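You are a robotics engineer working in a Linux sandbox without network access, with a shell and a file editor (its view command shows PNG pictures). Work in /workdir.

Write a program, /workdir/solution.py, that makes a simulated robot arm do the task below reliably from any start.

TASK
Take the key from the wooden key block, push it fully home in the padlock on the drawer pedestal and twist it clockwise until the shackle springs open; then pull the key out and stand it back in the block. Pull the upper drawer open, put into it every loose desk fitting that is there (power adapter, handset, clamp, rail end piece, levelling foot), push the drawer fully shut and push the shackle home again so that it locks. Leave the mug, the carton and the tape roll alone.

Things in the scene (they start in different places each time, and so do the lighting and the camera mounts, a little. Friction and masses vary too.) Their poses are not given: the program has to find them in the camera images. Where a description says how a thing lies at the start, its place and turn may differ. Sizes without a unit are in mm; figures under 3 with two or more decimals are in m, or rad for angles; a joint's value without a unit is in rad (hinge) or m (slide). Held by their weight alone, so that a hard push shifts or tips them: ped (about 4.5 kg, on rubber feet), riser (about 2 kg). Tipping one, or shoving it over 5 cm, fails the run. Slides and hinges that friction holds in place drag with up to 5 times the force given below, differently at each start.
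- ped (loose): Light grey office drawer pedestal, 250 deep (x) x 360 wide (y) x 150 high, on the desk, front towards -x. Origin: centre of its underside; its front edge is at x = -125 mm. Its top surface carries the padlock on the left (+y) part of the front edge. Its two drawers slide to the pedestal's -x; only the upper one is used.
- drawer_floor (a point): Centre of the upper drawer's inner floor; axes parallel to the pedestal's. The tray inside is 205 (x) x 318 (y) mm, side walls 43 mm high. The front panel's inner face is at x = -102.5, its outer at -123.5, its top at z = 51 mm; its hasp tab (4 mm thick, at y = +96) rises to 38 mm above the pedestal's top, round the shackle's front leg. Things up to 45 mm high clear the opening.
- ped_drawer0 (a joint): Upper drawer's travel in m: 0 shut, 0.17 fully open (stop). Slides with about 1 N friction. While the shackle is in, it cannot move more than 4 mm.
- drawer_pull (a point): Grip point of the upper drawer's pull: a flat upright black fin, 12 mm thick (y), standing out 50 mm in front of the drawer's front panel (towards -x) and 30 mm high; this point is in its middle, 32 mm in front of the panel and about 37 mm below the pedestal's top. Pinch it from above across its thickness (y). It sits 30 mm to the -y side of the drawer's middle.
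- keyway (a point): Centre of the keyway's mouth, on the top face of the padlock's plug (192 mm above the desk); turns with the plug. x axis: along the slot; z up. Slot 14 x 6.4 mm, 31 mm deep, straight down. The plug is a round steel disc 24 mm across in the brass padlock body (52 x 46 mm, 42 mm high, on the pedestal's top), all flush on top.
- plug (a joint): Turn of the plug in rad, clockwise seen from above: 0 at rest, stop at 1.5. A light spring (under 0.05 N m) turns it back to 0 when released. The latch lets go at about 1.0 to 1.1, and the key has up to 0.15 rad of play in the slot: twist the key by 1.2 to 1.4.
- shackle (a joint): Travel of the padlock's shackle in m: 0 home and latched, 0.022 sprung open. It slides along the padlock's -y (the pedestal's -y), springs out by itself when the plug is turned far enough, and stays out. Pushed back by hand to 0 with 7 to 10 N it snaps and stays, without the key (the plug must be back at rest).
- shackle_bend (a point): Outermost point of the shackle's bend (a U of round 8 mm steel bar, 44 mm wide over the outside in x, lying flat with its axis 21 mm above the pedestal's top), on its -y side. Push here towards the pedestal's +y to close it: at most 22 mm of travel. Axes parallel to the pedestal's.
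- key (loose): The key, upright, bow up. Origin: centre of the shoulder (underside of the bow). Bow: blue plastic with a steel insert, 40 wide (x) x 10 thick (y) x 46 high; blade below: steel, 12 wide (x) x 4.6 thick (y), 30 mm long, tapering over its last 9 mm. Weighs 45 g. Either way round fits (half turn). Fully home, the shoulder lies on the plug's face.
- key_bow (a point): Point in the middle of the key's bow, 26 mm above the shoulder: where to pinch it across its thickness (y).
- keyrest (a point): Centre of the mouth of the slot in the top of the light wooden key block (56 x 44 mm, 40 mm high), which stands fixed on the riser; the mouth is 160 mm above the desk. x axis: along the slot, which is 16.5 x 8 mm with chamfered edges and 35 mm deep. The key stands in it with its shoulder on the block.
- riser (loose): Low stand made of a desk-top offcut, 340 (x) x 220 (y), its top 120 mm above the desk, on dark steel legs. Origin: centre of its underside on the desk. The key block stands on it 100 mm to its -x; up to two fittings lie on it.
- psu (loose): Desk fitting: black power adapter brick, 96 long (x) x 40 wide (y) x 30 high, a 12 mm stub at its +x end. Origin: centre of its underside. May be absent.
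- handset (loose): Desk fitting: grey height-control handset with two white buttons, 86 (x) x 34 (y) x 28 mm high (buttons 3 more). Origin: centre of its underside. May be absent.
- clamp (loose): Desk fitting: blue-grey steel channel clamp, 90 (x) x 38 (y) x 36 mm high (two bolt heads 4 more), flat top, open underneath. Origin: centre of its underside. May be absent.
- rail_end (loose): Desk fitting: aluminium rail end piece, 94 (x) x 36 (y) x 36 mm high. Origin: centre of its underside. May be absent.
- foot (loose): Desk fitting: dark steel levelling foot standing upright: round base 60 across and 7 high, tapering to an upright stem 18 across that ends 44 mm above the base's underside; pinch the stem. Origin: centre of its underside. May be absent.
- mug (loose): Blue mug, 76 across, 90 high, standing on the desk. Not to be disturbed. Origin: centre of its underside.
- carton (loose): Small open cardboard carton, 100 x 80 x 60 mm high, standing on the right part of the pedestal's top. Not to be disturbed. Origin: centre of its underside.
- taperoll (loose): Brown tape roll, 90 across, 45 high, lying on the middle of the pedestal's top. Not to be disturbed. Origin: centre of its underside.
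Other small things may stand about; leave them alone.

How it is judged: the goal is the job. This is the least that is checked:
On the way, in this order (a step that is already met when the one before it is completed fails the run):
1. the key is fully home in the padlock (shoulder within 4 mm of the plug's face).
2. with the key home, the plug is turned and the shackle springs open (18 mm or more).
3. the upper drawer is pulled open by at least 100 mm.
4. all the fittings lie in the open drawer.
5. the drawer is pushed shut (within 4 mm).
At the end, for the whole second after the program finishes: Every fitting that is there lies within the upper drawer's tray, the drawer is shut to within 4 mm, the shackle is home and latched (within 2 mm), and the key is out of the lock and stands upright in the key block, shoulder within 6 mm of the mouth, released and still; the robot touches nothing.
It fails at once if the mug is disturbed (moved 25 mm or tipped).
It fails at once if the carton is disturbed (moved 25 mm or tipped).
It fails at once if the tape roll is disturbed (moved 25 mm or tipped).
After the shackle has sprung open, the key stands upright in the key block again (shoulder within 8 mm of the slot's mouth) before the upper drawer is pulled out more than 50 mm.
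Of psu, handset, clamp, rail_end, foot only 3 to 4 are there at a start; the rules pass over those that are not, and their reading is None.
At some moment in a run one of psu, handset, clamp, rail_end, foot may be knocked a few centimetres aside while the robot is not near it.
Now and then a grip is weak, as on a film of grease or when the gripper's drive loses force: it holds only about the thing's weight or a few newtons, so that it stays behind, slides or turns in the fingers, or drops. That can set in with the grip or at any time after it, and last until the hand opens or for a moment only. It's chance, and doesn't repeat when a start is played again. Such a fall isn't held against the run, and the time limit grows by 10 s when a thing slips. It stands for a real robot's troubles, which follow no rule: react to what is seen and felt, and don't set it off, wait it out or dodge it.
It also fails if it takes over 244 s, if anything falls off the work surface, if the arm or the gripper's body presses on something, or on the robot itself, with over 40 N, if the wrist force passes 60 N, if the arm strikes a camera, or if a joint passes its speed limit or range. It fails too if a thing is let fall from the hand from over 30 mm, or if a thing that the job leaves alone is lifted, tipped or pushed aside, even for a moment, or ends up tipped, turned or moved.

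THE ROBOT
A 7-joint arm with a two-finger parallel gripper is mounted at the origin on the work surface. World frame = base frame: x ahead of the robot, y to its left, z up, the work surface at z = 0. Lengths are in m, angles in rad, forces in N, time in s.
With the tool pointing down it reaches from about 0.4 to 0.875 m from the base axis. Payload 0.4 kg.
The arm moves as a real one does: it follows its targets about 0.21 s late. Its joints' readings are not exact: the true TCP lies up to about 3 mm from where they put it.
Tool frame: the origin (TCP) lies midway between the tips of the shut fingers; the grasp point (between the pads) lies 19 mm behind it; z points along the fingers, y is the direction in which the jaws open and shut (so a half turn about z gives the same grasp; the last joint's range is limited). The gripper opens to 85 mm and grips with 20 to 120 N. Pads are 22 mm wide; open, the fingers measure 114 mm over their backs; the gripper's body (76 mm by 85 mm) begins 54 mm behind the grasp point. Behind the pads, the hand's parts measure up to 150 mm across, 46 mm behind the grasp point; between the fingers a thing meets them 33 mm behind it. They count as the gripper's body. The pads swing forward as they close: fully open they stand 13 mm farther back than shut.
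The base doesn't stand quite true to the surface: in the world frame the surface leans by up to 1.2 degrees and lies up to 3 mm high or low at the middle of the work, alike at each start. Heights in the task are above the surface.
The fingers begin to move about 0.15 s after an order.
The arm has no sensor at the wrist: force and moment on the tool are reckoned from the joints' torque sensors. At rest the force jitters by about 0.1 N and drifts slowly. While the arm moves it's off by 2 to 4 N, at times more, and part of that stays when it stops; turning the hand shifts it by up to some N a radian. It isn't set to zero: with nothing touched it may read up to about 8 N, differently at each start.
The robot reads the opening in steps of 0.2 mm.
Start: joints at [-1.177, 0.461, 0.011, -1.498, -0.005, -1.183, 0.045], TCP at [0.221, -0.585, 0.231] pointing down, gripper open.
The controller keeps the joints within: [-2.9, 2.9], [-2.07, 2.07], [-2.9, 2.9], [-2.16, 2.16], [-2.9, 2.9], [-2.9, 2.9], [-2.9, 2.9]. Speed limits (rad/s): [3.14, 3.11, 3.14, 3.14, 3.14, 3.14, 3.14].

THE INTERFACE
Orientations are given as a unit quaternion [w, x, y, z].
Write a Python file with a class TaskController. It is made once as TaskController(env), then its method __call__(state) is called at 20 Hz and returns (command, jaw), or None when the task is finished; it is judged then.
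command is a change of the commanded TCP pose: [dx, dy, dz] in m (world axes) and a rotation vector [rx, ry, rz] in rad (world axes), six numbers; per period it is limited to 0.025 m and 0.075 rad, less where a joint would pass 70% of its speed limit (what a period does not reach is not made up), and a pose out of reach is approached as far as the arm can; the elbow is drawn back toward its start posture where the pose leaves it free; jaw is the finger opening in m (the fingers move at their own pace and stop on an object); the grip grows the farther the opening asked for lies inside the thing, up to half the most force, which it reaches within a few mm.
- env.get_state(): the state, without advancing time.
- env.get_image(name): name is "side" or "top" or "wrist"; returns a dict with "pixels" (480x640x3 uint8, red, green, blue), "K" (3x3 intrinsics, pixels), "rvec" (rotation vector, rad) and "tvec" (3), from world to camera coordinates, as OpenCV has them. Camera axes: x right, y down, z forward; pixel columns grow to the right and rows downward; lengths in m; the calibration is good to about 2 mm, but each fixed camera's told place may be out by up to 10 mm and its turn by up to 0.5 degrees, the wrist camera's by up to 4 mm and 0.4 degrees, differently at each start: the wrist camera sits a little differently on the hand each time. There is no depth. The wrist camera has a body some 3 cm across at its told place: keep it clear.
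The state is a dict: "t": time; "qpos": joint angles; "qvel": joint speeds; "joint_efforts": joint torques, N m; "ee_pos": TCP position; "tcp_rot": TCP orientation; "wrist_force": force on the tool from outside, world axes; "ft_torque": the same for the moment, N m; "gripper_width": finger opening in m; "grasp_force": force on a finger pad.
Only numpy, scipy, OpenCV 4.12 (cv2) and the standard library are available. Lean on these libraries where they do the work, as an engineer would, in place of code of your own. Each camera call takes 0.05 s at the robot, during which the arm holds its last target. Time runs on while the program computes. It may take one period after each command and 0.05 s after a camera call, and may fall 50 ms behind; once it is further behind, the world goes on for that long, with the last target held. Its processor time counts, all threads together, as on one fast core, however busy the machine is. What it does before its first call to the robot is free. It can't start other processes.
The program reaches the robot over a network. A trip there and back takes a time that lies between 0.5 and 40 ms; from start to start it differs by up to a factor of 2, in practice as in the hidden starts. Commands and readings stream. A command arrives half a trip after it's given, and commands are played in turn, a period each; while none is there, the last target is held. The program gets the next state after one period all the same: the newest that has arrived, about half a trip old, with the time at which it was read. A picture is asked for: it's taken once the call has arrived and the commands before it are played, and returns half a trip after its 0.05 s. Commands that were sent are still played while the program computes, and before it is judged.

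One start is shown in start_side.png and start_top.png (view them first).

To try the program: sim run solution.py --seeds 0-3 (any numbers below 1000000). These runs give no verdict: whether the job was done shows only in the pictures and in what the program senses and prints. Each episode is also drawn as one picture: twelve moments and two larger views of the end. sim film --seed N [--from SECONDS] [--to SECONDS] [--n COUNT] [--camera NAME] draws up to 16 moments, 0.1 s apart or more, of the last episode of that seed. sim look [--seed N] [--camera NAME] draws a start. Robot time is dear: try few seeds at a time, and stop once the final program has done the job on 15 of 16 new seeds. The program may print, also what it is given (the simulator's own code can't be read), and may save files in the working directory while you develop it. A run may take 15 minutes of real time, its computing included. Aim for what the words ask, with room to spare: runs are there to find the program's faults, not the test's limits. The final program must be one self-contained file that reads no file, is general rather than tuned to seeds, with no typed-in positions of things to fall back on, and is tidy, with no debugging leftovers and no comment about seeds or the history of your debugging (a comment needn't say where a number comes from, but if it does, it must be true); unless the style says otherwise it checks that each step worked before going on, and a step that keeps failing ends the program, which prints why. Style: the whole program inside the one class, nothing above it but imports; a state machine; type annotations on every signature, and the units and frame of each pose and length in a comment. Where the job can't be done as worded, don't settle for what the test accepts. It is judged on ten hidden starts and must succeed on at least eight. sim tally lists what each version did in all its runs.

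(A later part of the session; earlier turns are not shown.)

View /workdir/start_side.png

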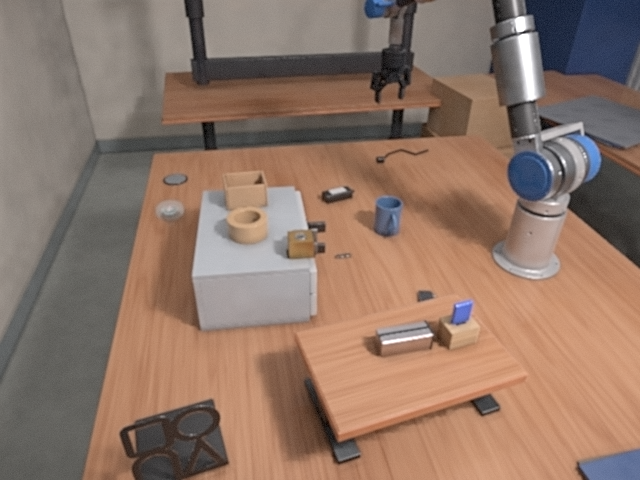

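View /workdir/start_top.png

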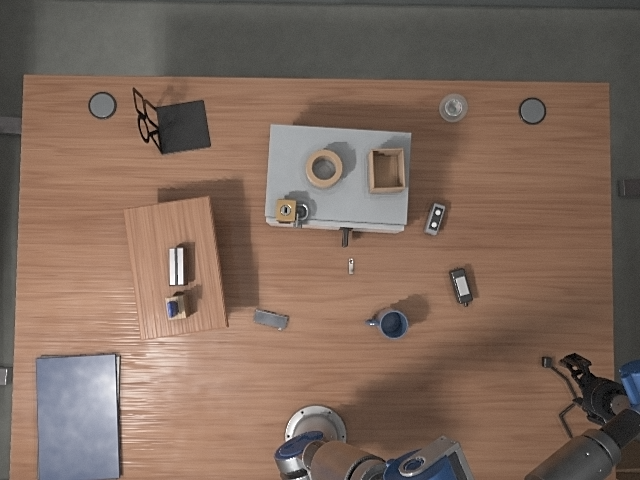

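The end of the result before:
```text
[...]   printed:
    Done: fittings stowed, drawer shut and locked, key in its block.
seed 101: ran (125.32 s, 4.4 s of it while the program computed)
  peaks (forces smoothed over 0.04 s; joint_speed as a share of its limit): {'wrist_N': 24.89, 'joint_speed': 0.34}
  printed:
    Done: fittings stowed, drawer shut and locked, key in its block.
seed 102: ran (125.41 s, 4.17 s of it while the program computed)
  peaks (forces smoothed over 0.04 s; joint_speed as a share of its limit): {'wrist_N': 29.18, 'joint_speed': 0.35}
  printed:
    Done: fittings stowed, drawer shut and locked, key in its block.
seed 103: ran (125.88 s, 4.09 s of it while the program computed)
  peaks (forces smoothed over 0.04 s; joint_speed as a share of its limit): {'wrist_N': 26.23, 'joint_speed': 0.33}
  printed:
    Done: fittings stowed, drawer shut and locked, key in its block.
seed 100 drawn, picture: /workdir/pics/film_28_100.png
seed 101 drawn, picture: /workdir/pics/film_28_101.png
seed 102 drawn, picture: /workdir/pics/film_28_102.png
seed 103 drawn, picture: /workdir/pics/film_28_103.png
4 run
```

```bash
cd /workdir; cat > fin.py <<'E'
import sys,glob,cv2,subprocess,numpy as np,os
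O=[]
for s in sys.argv[1:]:
    f=max(glob.glob(f'pics/film_*_{s}.png'),key=os.path.getmtime); e=cv2.imread(f)[-450:]
    l=subprocess.check_output(['sim','look','--seed',s,'--camera','top'],text=True).split()[-1]
    O.append(np.hstack([cv2.resize(cv2.imread(l),(600,450),interpolation=cv2.INTER_AREA)[60:380],e[60:380,600:],e[:320,:600]]))
cv2.imwrite('m1.png',np.vstack(O))
E
python3 fin.py 100 101 102 103
```

View /workdir/m1.png

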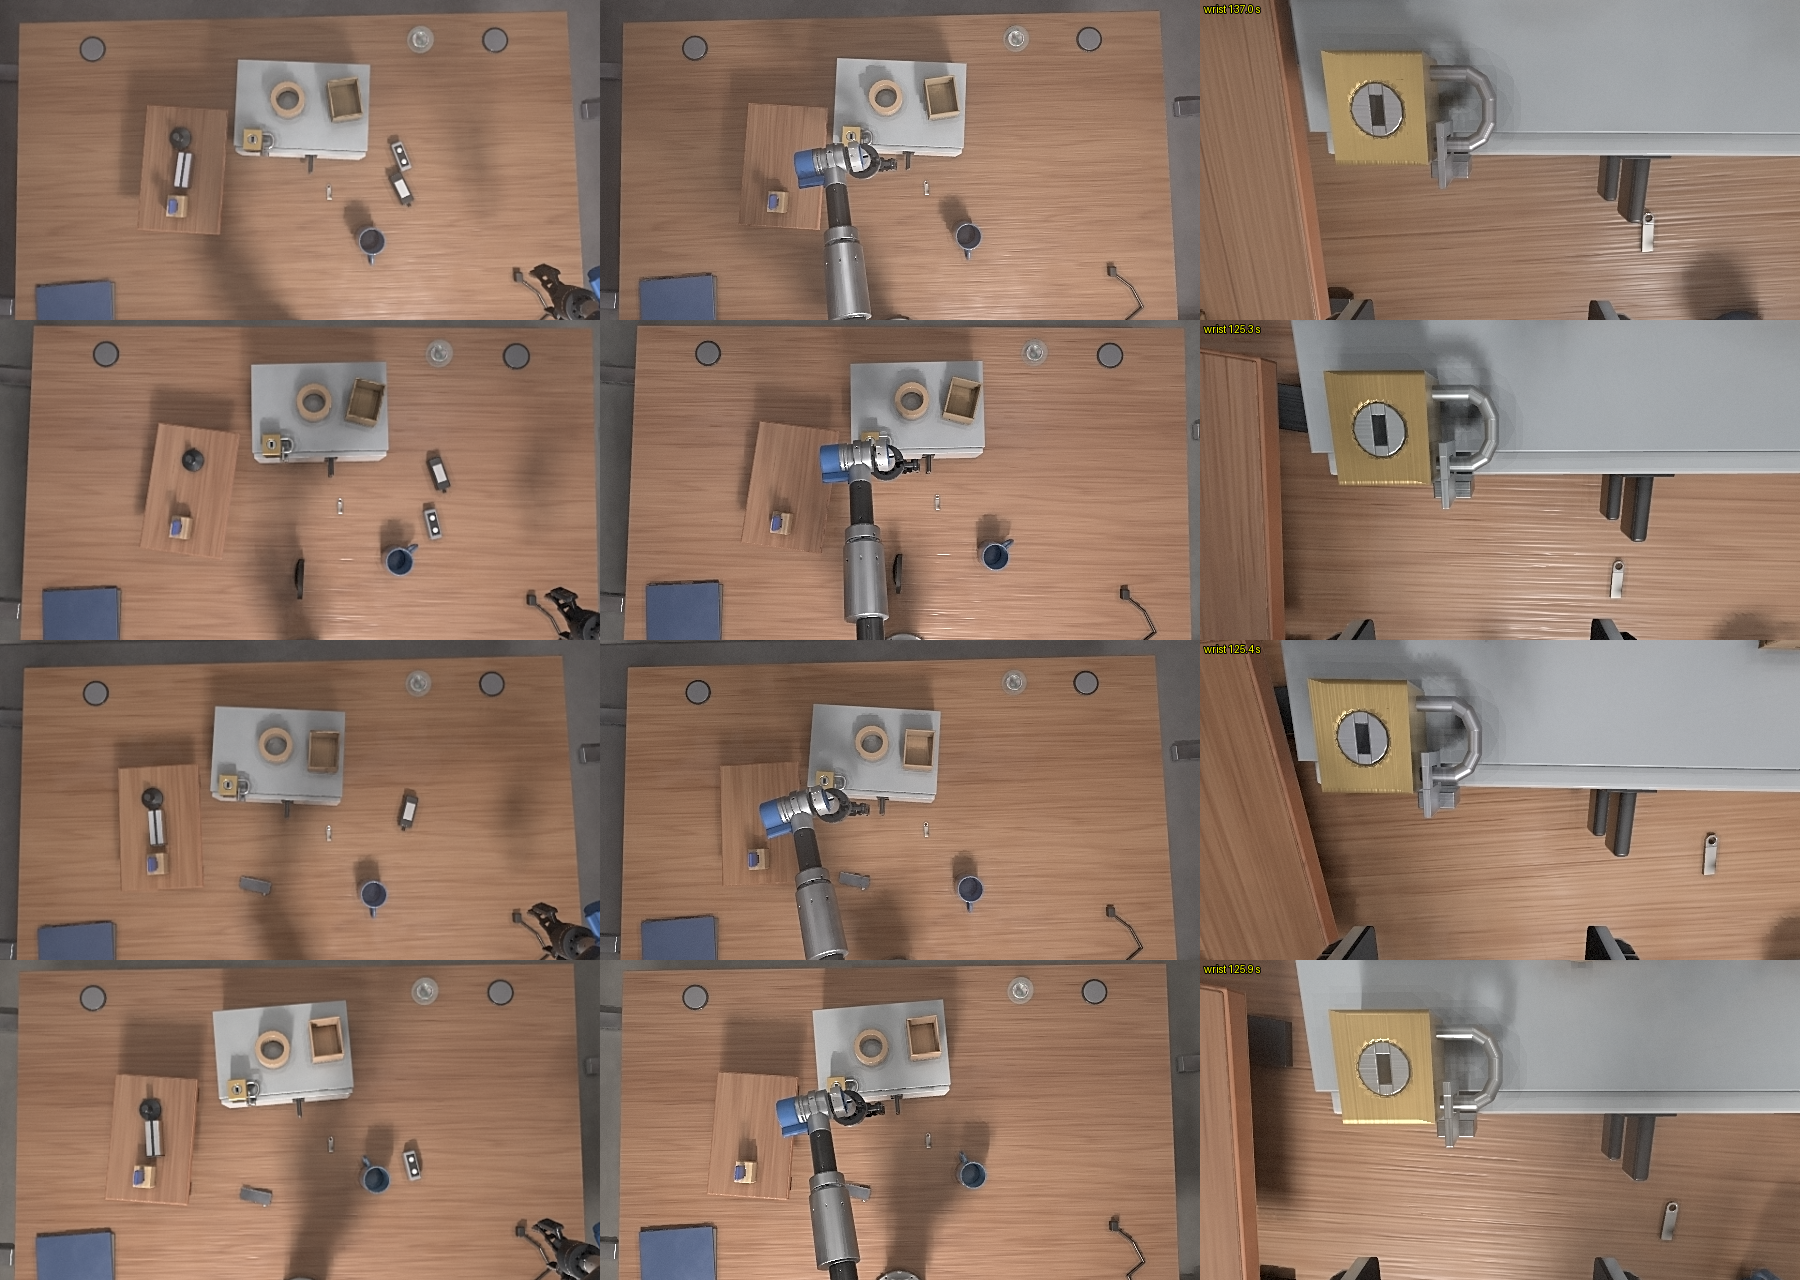

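```bash
cd /workdir; sim run solution.py --seeds 104-109 | grep -v drawn; python3 fin.py 104 105 106 107 108 109
```

View /workdir/m1.png

```text
seed 104: ran (139.31 s, 4.51 s of it while the program computed)
  peaks (forces smoothed over 0.04 s; joint_speed as a share of its limit): {'wrist_N': 24.94, 'joint_speed': 0.33}
  printed:
    Done: fittings stowed, drawer shut and locked, key in its block.
seed 105: ran (141.68 s, 4.46 s of it while the program computed)
  peaks (forces smoothed over 0.04 s; joint_speed as a share of its limit): {'wrist_N': 24.94, 'joint_speed': 0.34}
  printed:
    Done: fittings stowed, drawer shut and locked, key in its block.
seed 106: ran (141.52 s, 4.72 s of it while the program computed)
  peaks (forces smoothed over 0.04 s; joint_speed as a share of its limit): {'wrist_N': 28.4, 'joint_speed': 0.34}
  printed:
    Done: fittings stowed, drawer shut and locked, key in its block.
seed 107: ran (134.06 s, 4.43 s of it while the program computed)
  peaks (forces smoothed over 0.04 s; joint_speed as a share of its limit): {'wrist_N': 26.38, 'joint_speed': 0.36}
  printed:
    Done: fittings stowed, drawer shut and locked, key in its block.
seed 108: ran (127.93 s, 5.34 s of it while the program computed)
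  peaks (forces smoothed over 0.04 s; joint_speed as a share of its limit): {'wrist_N': 26.77, 'joint_speed': 0.35}
  printed:
    Done: fittings stowed, drawer shut and locked, key in its block.
seed 109: ran (127.37 s, 5.42 s of it while the program computed)
  peaks (forces smoothed over 0.04 s; joint_speed as a share of its limit): {'wrist_N': 26.98, 'joint_speed': 0.34}
  printed:
    Done: fittings stowed, drawer shut and locked, key in its block.
6 run
```

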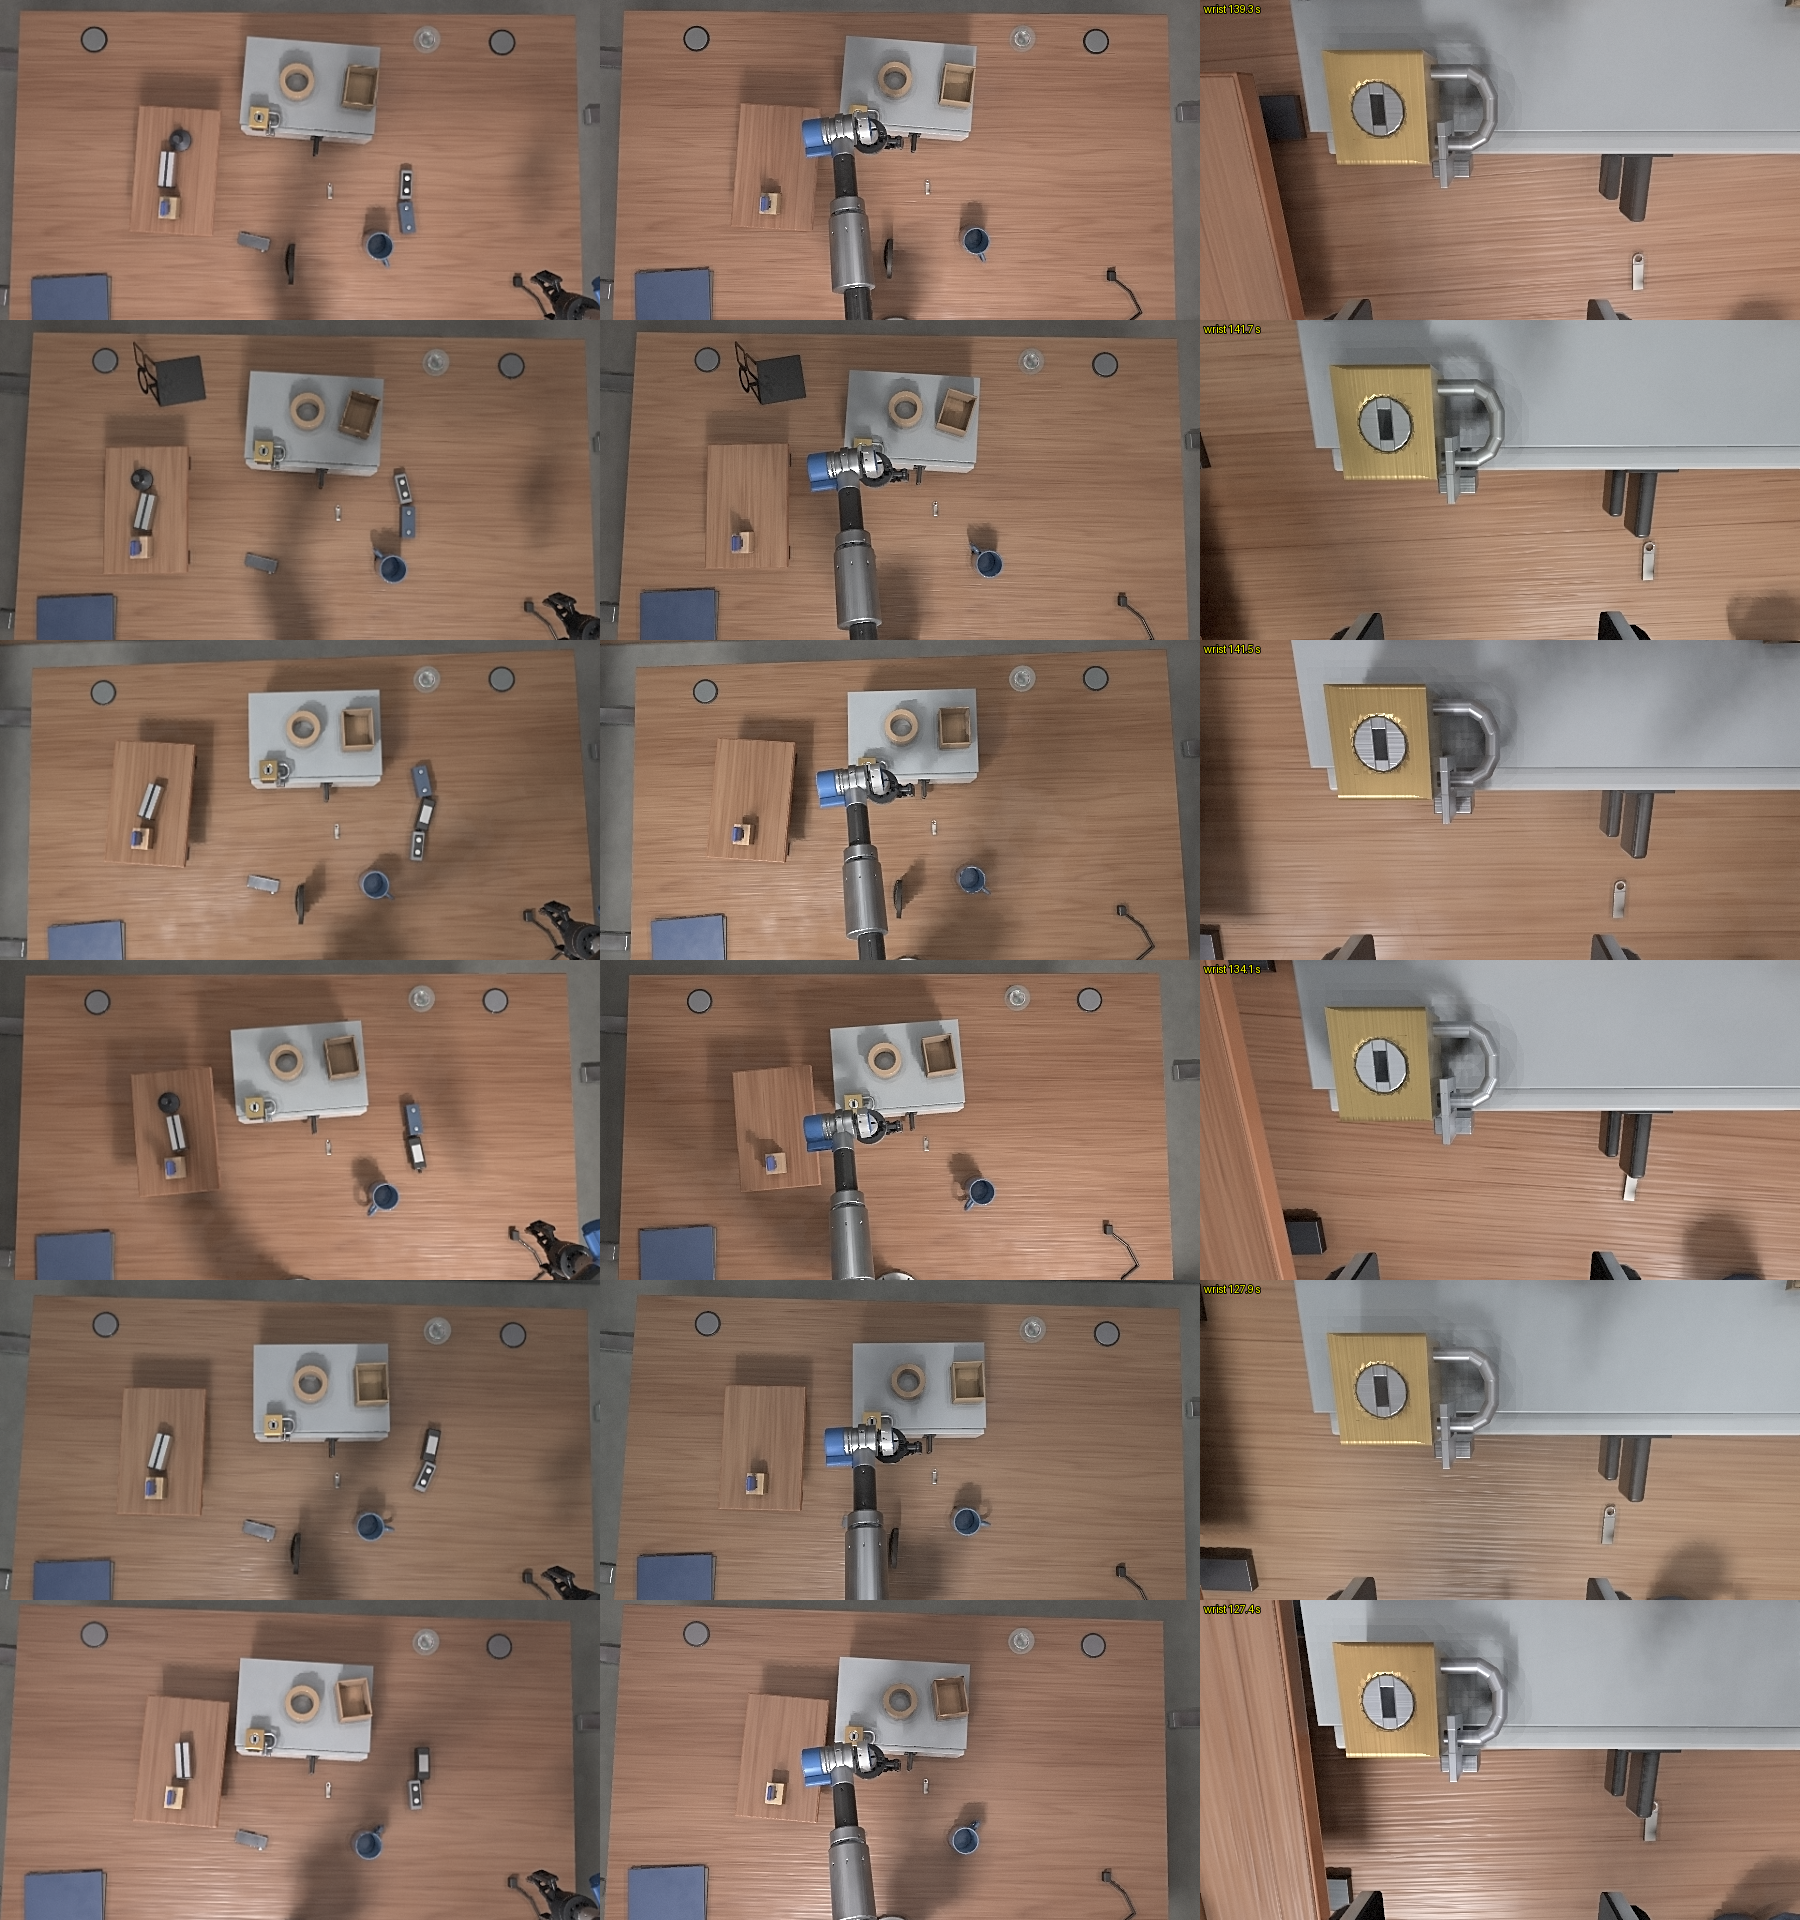

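```bash
cd /workdir; sim run solution.py --seeds 110-115 | grep -v drawn; python3 fin.py 110 111 112 113 114 115; sim tally | tail -8; python3 -c "
import ast
t=ast.parse(open('solution.py').read()); print({type(n).__name__ for n in t.body})
print([f.name for f in ast.walk(t) if isinstance(f,ast.FunctionDef) and (f.returns is None or any(a.annotation is None and a.arg!='self' for a in f.args.args))], sum(isinstance(n,ast.Lambda) for n in ast.walk(t)))
s=open('solution.py').read(); print([f.name for f in ast.walk(t) if isinstance(f,ast.FunctionDef) and s.count(f.name)<2])"; grep -nE "print\(|seed|open\(" solution.py
```

View /workdir/m1.png

```text
seed 110: ran (141.75 s, 5.48 s of it while the program computed)
  peaks (forces smoothed over 0.04 s; joint_speed as a share of its limit): {'wrist_N': 21.57, 'joint_speed': 0.34}
  printed:
    Trying again: the key slipped away.
    Done: fittings stowed, drawer shut and locked, key in its block.
seed 111: ran (127.32 s, 4.73 s of it while the program computed)
  peaks (forces smoothed over 0.04 s; joint_speed as a share of its limit): {'wrist_N': 25.27, 'joint_speed': 0.35}
  printed:
    Done: fittings stowed, drawer shut and locked, key in its block.
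seed 112: ran (149.47 s, 4.63 s of it while the program computed)
  peaks (forces smoothed over 0.04 s; joint_speed as a share of its limit): {'wrist_N': 24.72, 'joint_speed': 0.34}
  printed:
    Trying again: the key slipped away.
    Done: fittings stowed, drawer shut and locked, key in its block.
seed 113: ran (124.77 s, 4.28 s of it while the program computed)
  peaks (forces smoothed over 0.04 s; joint_speed as a share of its limit): {'wrist_N': 24.74, 'joint_speed': 0.34}
  printed:
    Done: fittings stowed, drawer shut and locked, key in its block.
seed 114: ran (126.52 s, 5.12 s of it while the program computed)
  peaks (forces smoothed over 0.04 s; joint_speed as a share of its limit): {'wrist_N': 26.99, 'joint_speed': 0.33}
  printed:
    Done: fittings stowed, drawer shut and locked, key in its block.
seed 115: ran (145.04 s, 5.59 s of it while the program computed)
  peaks (forces smoothed over 0.04 s; joint_speed as a share of its limit): {'wrist_N': 22.66, 'joint_speed': 0.33}
  printed:
    Done: fittings stowed, drawer shut and locked, key in its block.
6 run
version 4, dev.py: 4 runs, on seeds 2-5; peak wrist force 26 N, highest fall 0 mm, largest shift of a thing to be left alone 0 mm
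version 5, dev.py: 4 runs, on seeds 2-5; peak wrist force 35 N, highest fall 0 mm, largest shift of a thing to be left alone 0 mm
version 6, dev.py: 4 runs, on seeds 0-3; peak wrist force 27 N, highest fall 205 mm, largest shift of a thing to be left alone 0 mm
version 7, dev.py: 2 runs, on seeds 0,4; peak wrist force 26 N, highest fall 182 mm, largest shift of a thing to be left alone 0 mm
version 8, dev.py: 1 runs, on seeds 4; peak wrist force 26 N, highest fall 78 mm, largest shift of a thing to be left alone 0 mm
version 9, dev.py: 1 runs, on seeds 4; peak wrist force 26 N, highest fall 78 mm, largest shift of a thing to be left alone 0 mm
version 10, dev.py: 1 runs, on seeds 4; peak wrist force 26 N, highest fall 16 mm, largest shift of a thing to be left alone 0 mm
version 11, solution.py as it stands: 16 runs, on seeds 100-115; peak wrist force 29 N, highest fall 15 mm, largest shift of a thing to be left alone 8 mm
{'Import', 'ClassDef', 'ImportFrom'}
[] 0
['__init__', '__call__']
161:            print("Done: fittings stowed, drawer shut and locked, key in its block.")
163:            print(f"Stopped in state '{state}': {why}.")
170:        print(f"Trying again: {trouble}.")
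```

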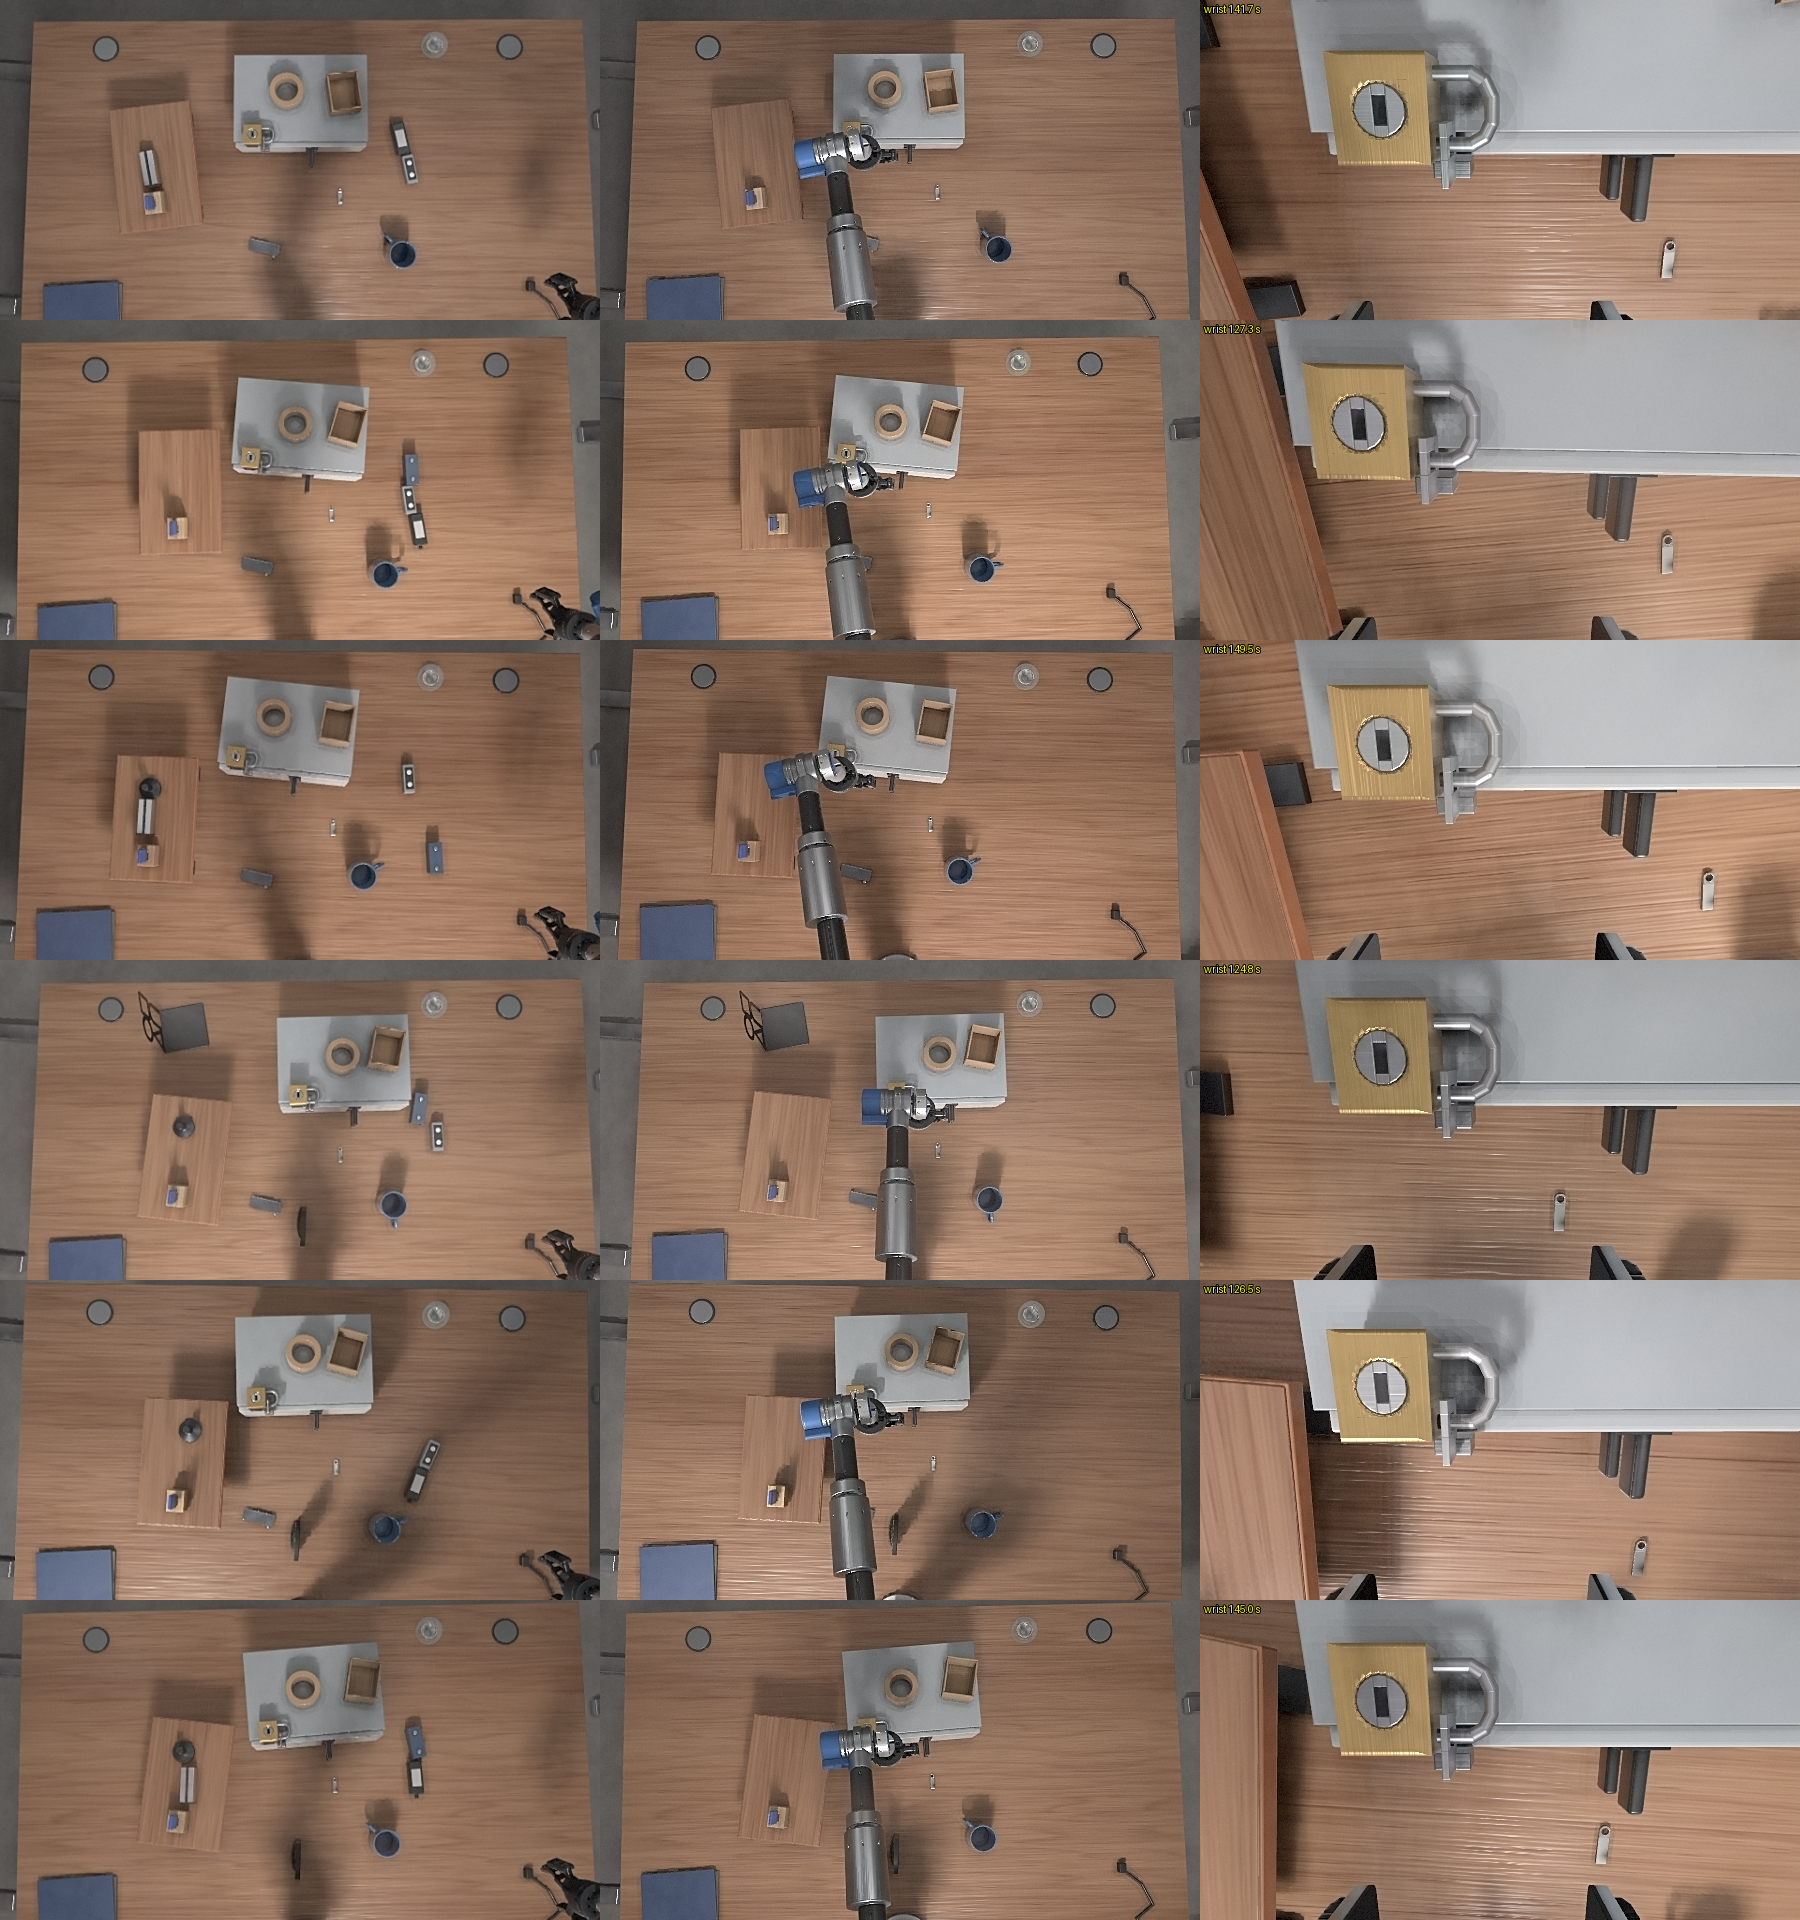

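```bash
cd /workdir; for s in $(seq 100 115); do echo $s $(sim film --seed $s --n 2 --camera top | tail -1); done > films.txt; head -2 films.txt; python3 -c "
import cv2,numpy as np
f=open('films.txt').readline().split()[-1]; print(cv2.imread(f).shape)
O=[]
for l in open('films.txt'):
    im=cv2.imread(l.split()[-1]).astype('f4'); w=im.shape[0]*4//3; a,b=im[:,:w],im[:,w:2*w]
    c=lambda i:(i[...,0]-i[...,2])/(i[...,0]+i[...,2]+10)
    d=cv2.resize(np.clip(128+500*(c(b)-c(a)),0,255).astype('u1'),(640,480))[80:400,90:560].copy(); cv2.putText(d,l.split()[0],(5,25),0,.8,255,2); O.append(d)
cv2.imwrite('m1.png',np.vstack([np.hstack(O[k:k+4]) for k in range(0,16,4)]))"
```

View /workdir/m1.png

```text
100 picture: /workdir/pics/part_0_100.png
101 picture: /workdir/pics/part_1_101.png
(450, 1200, 3)
```

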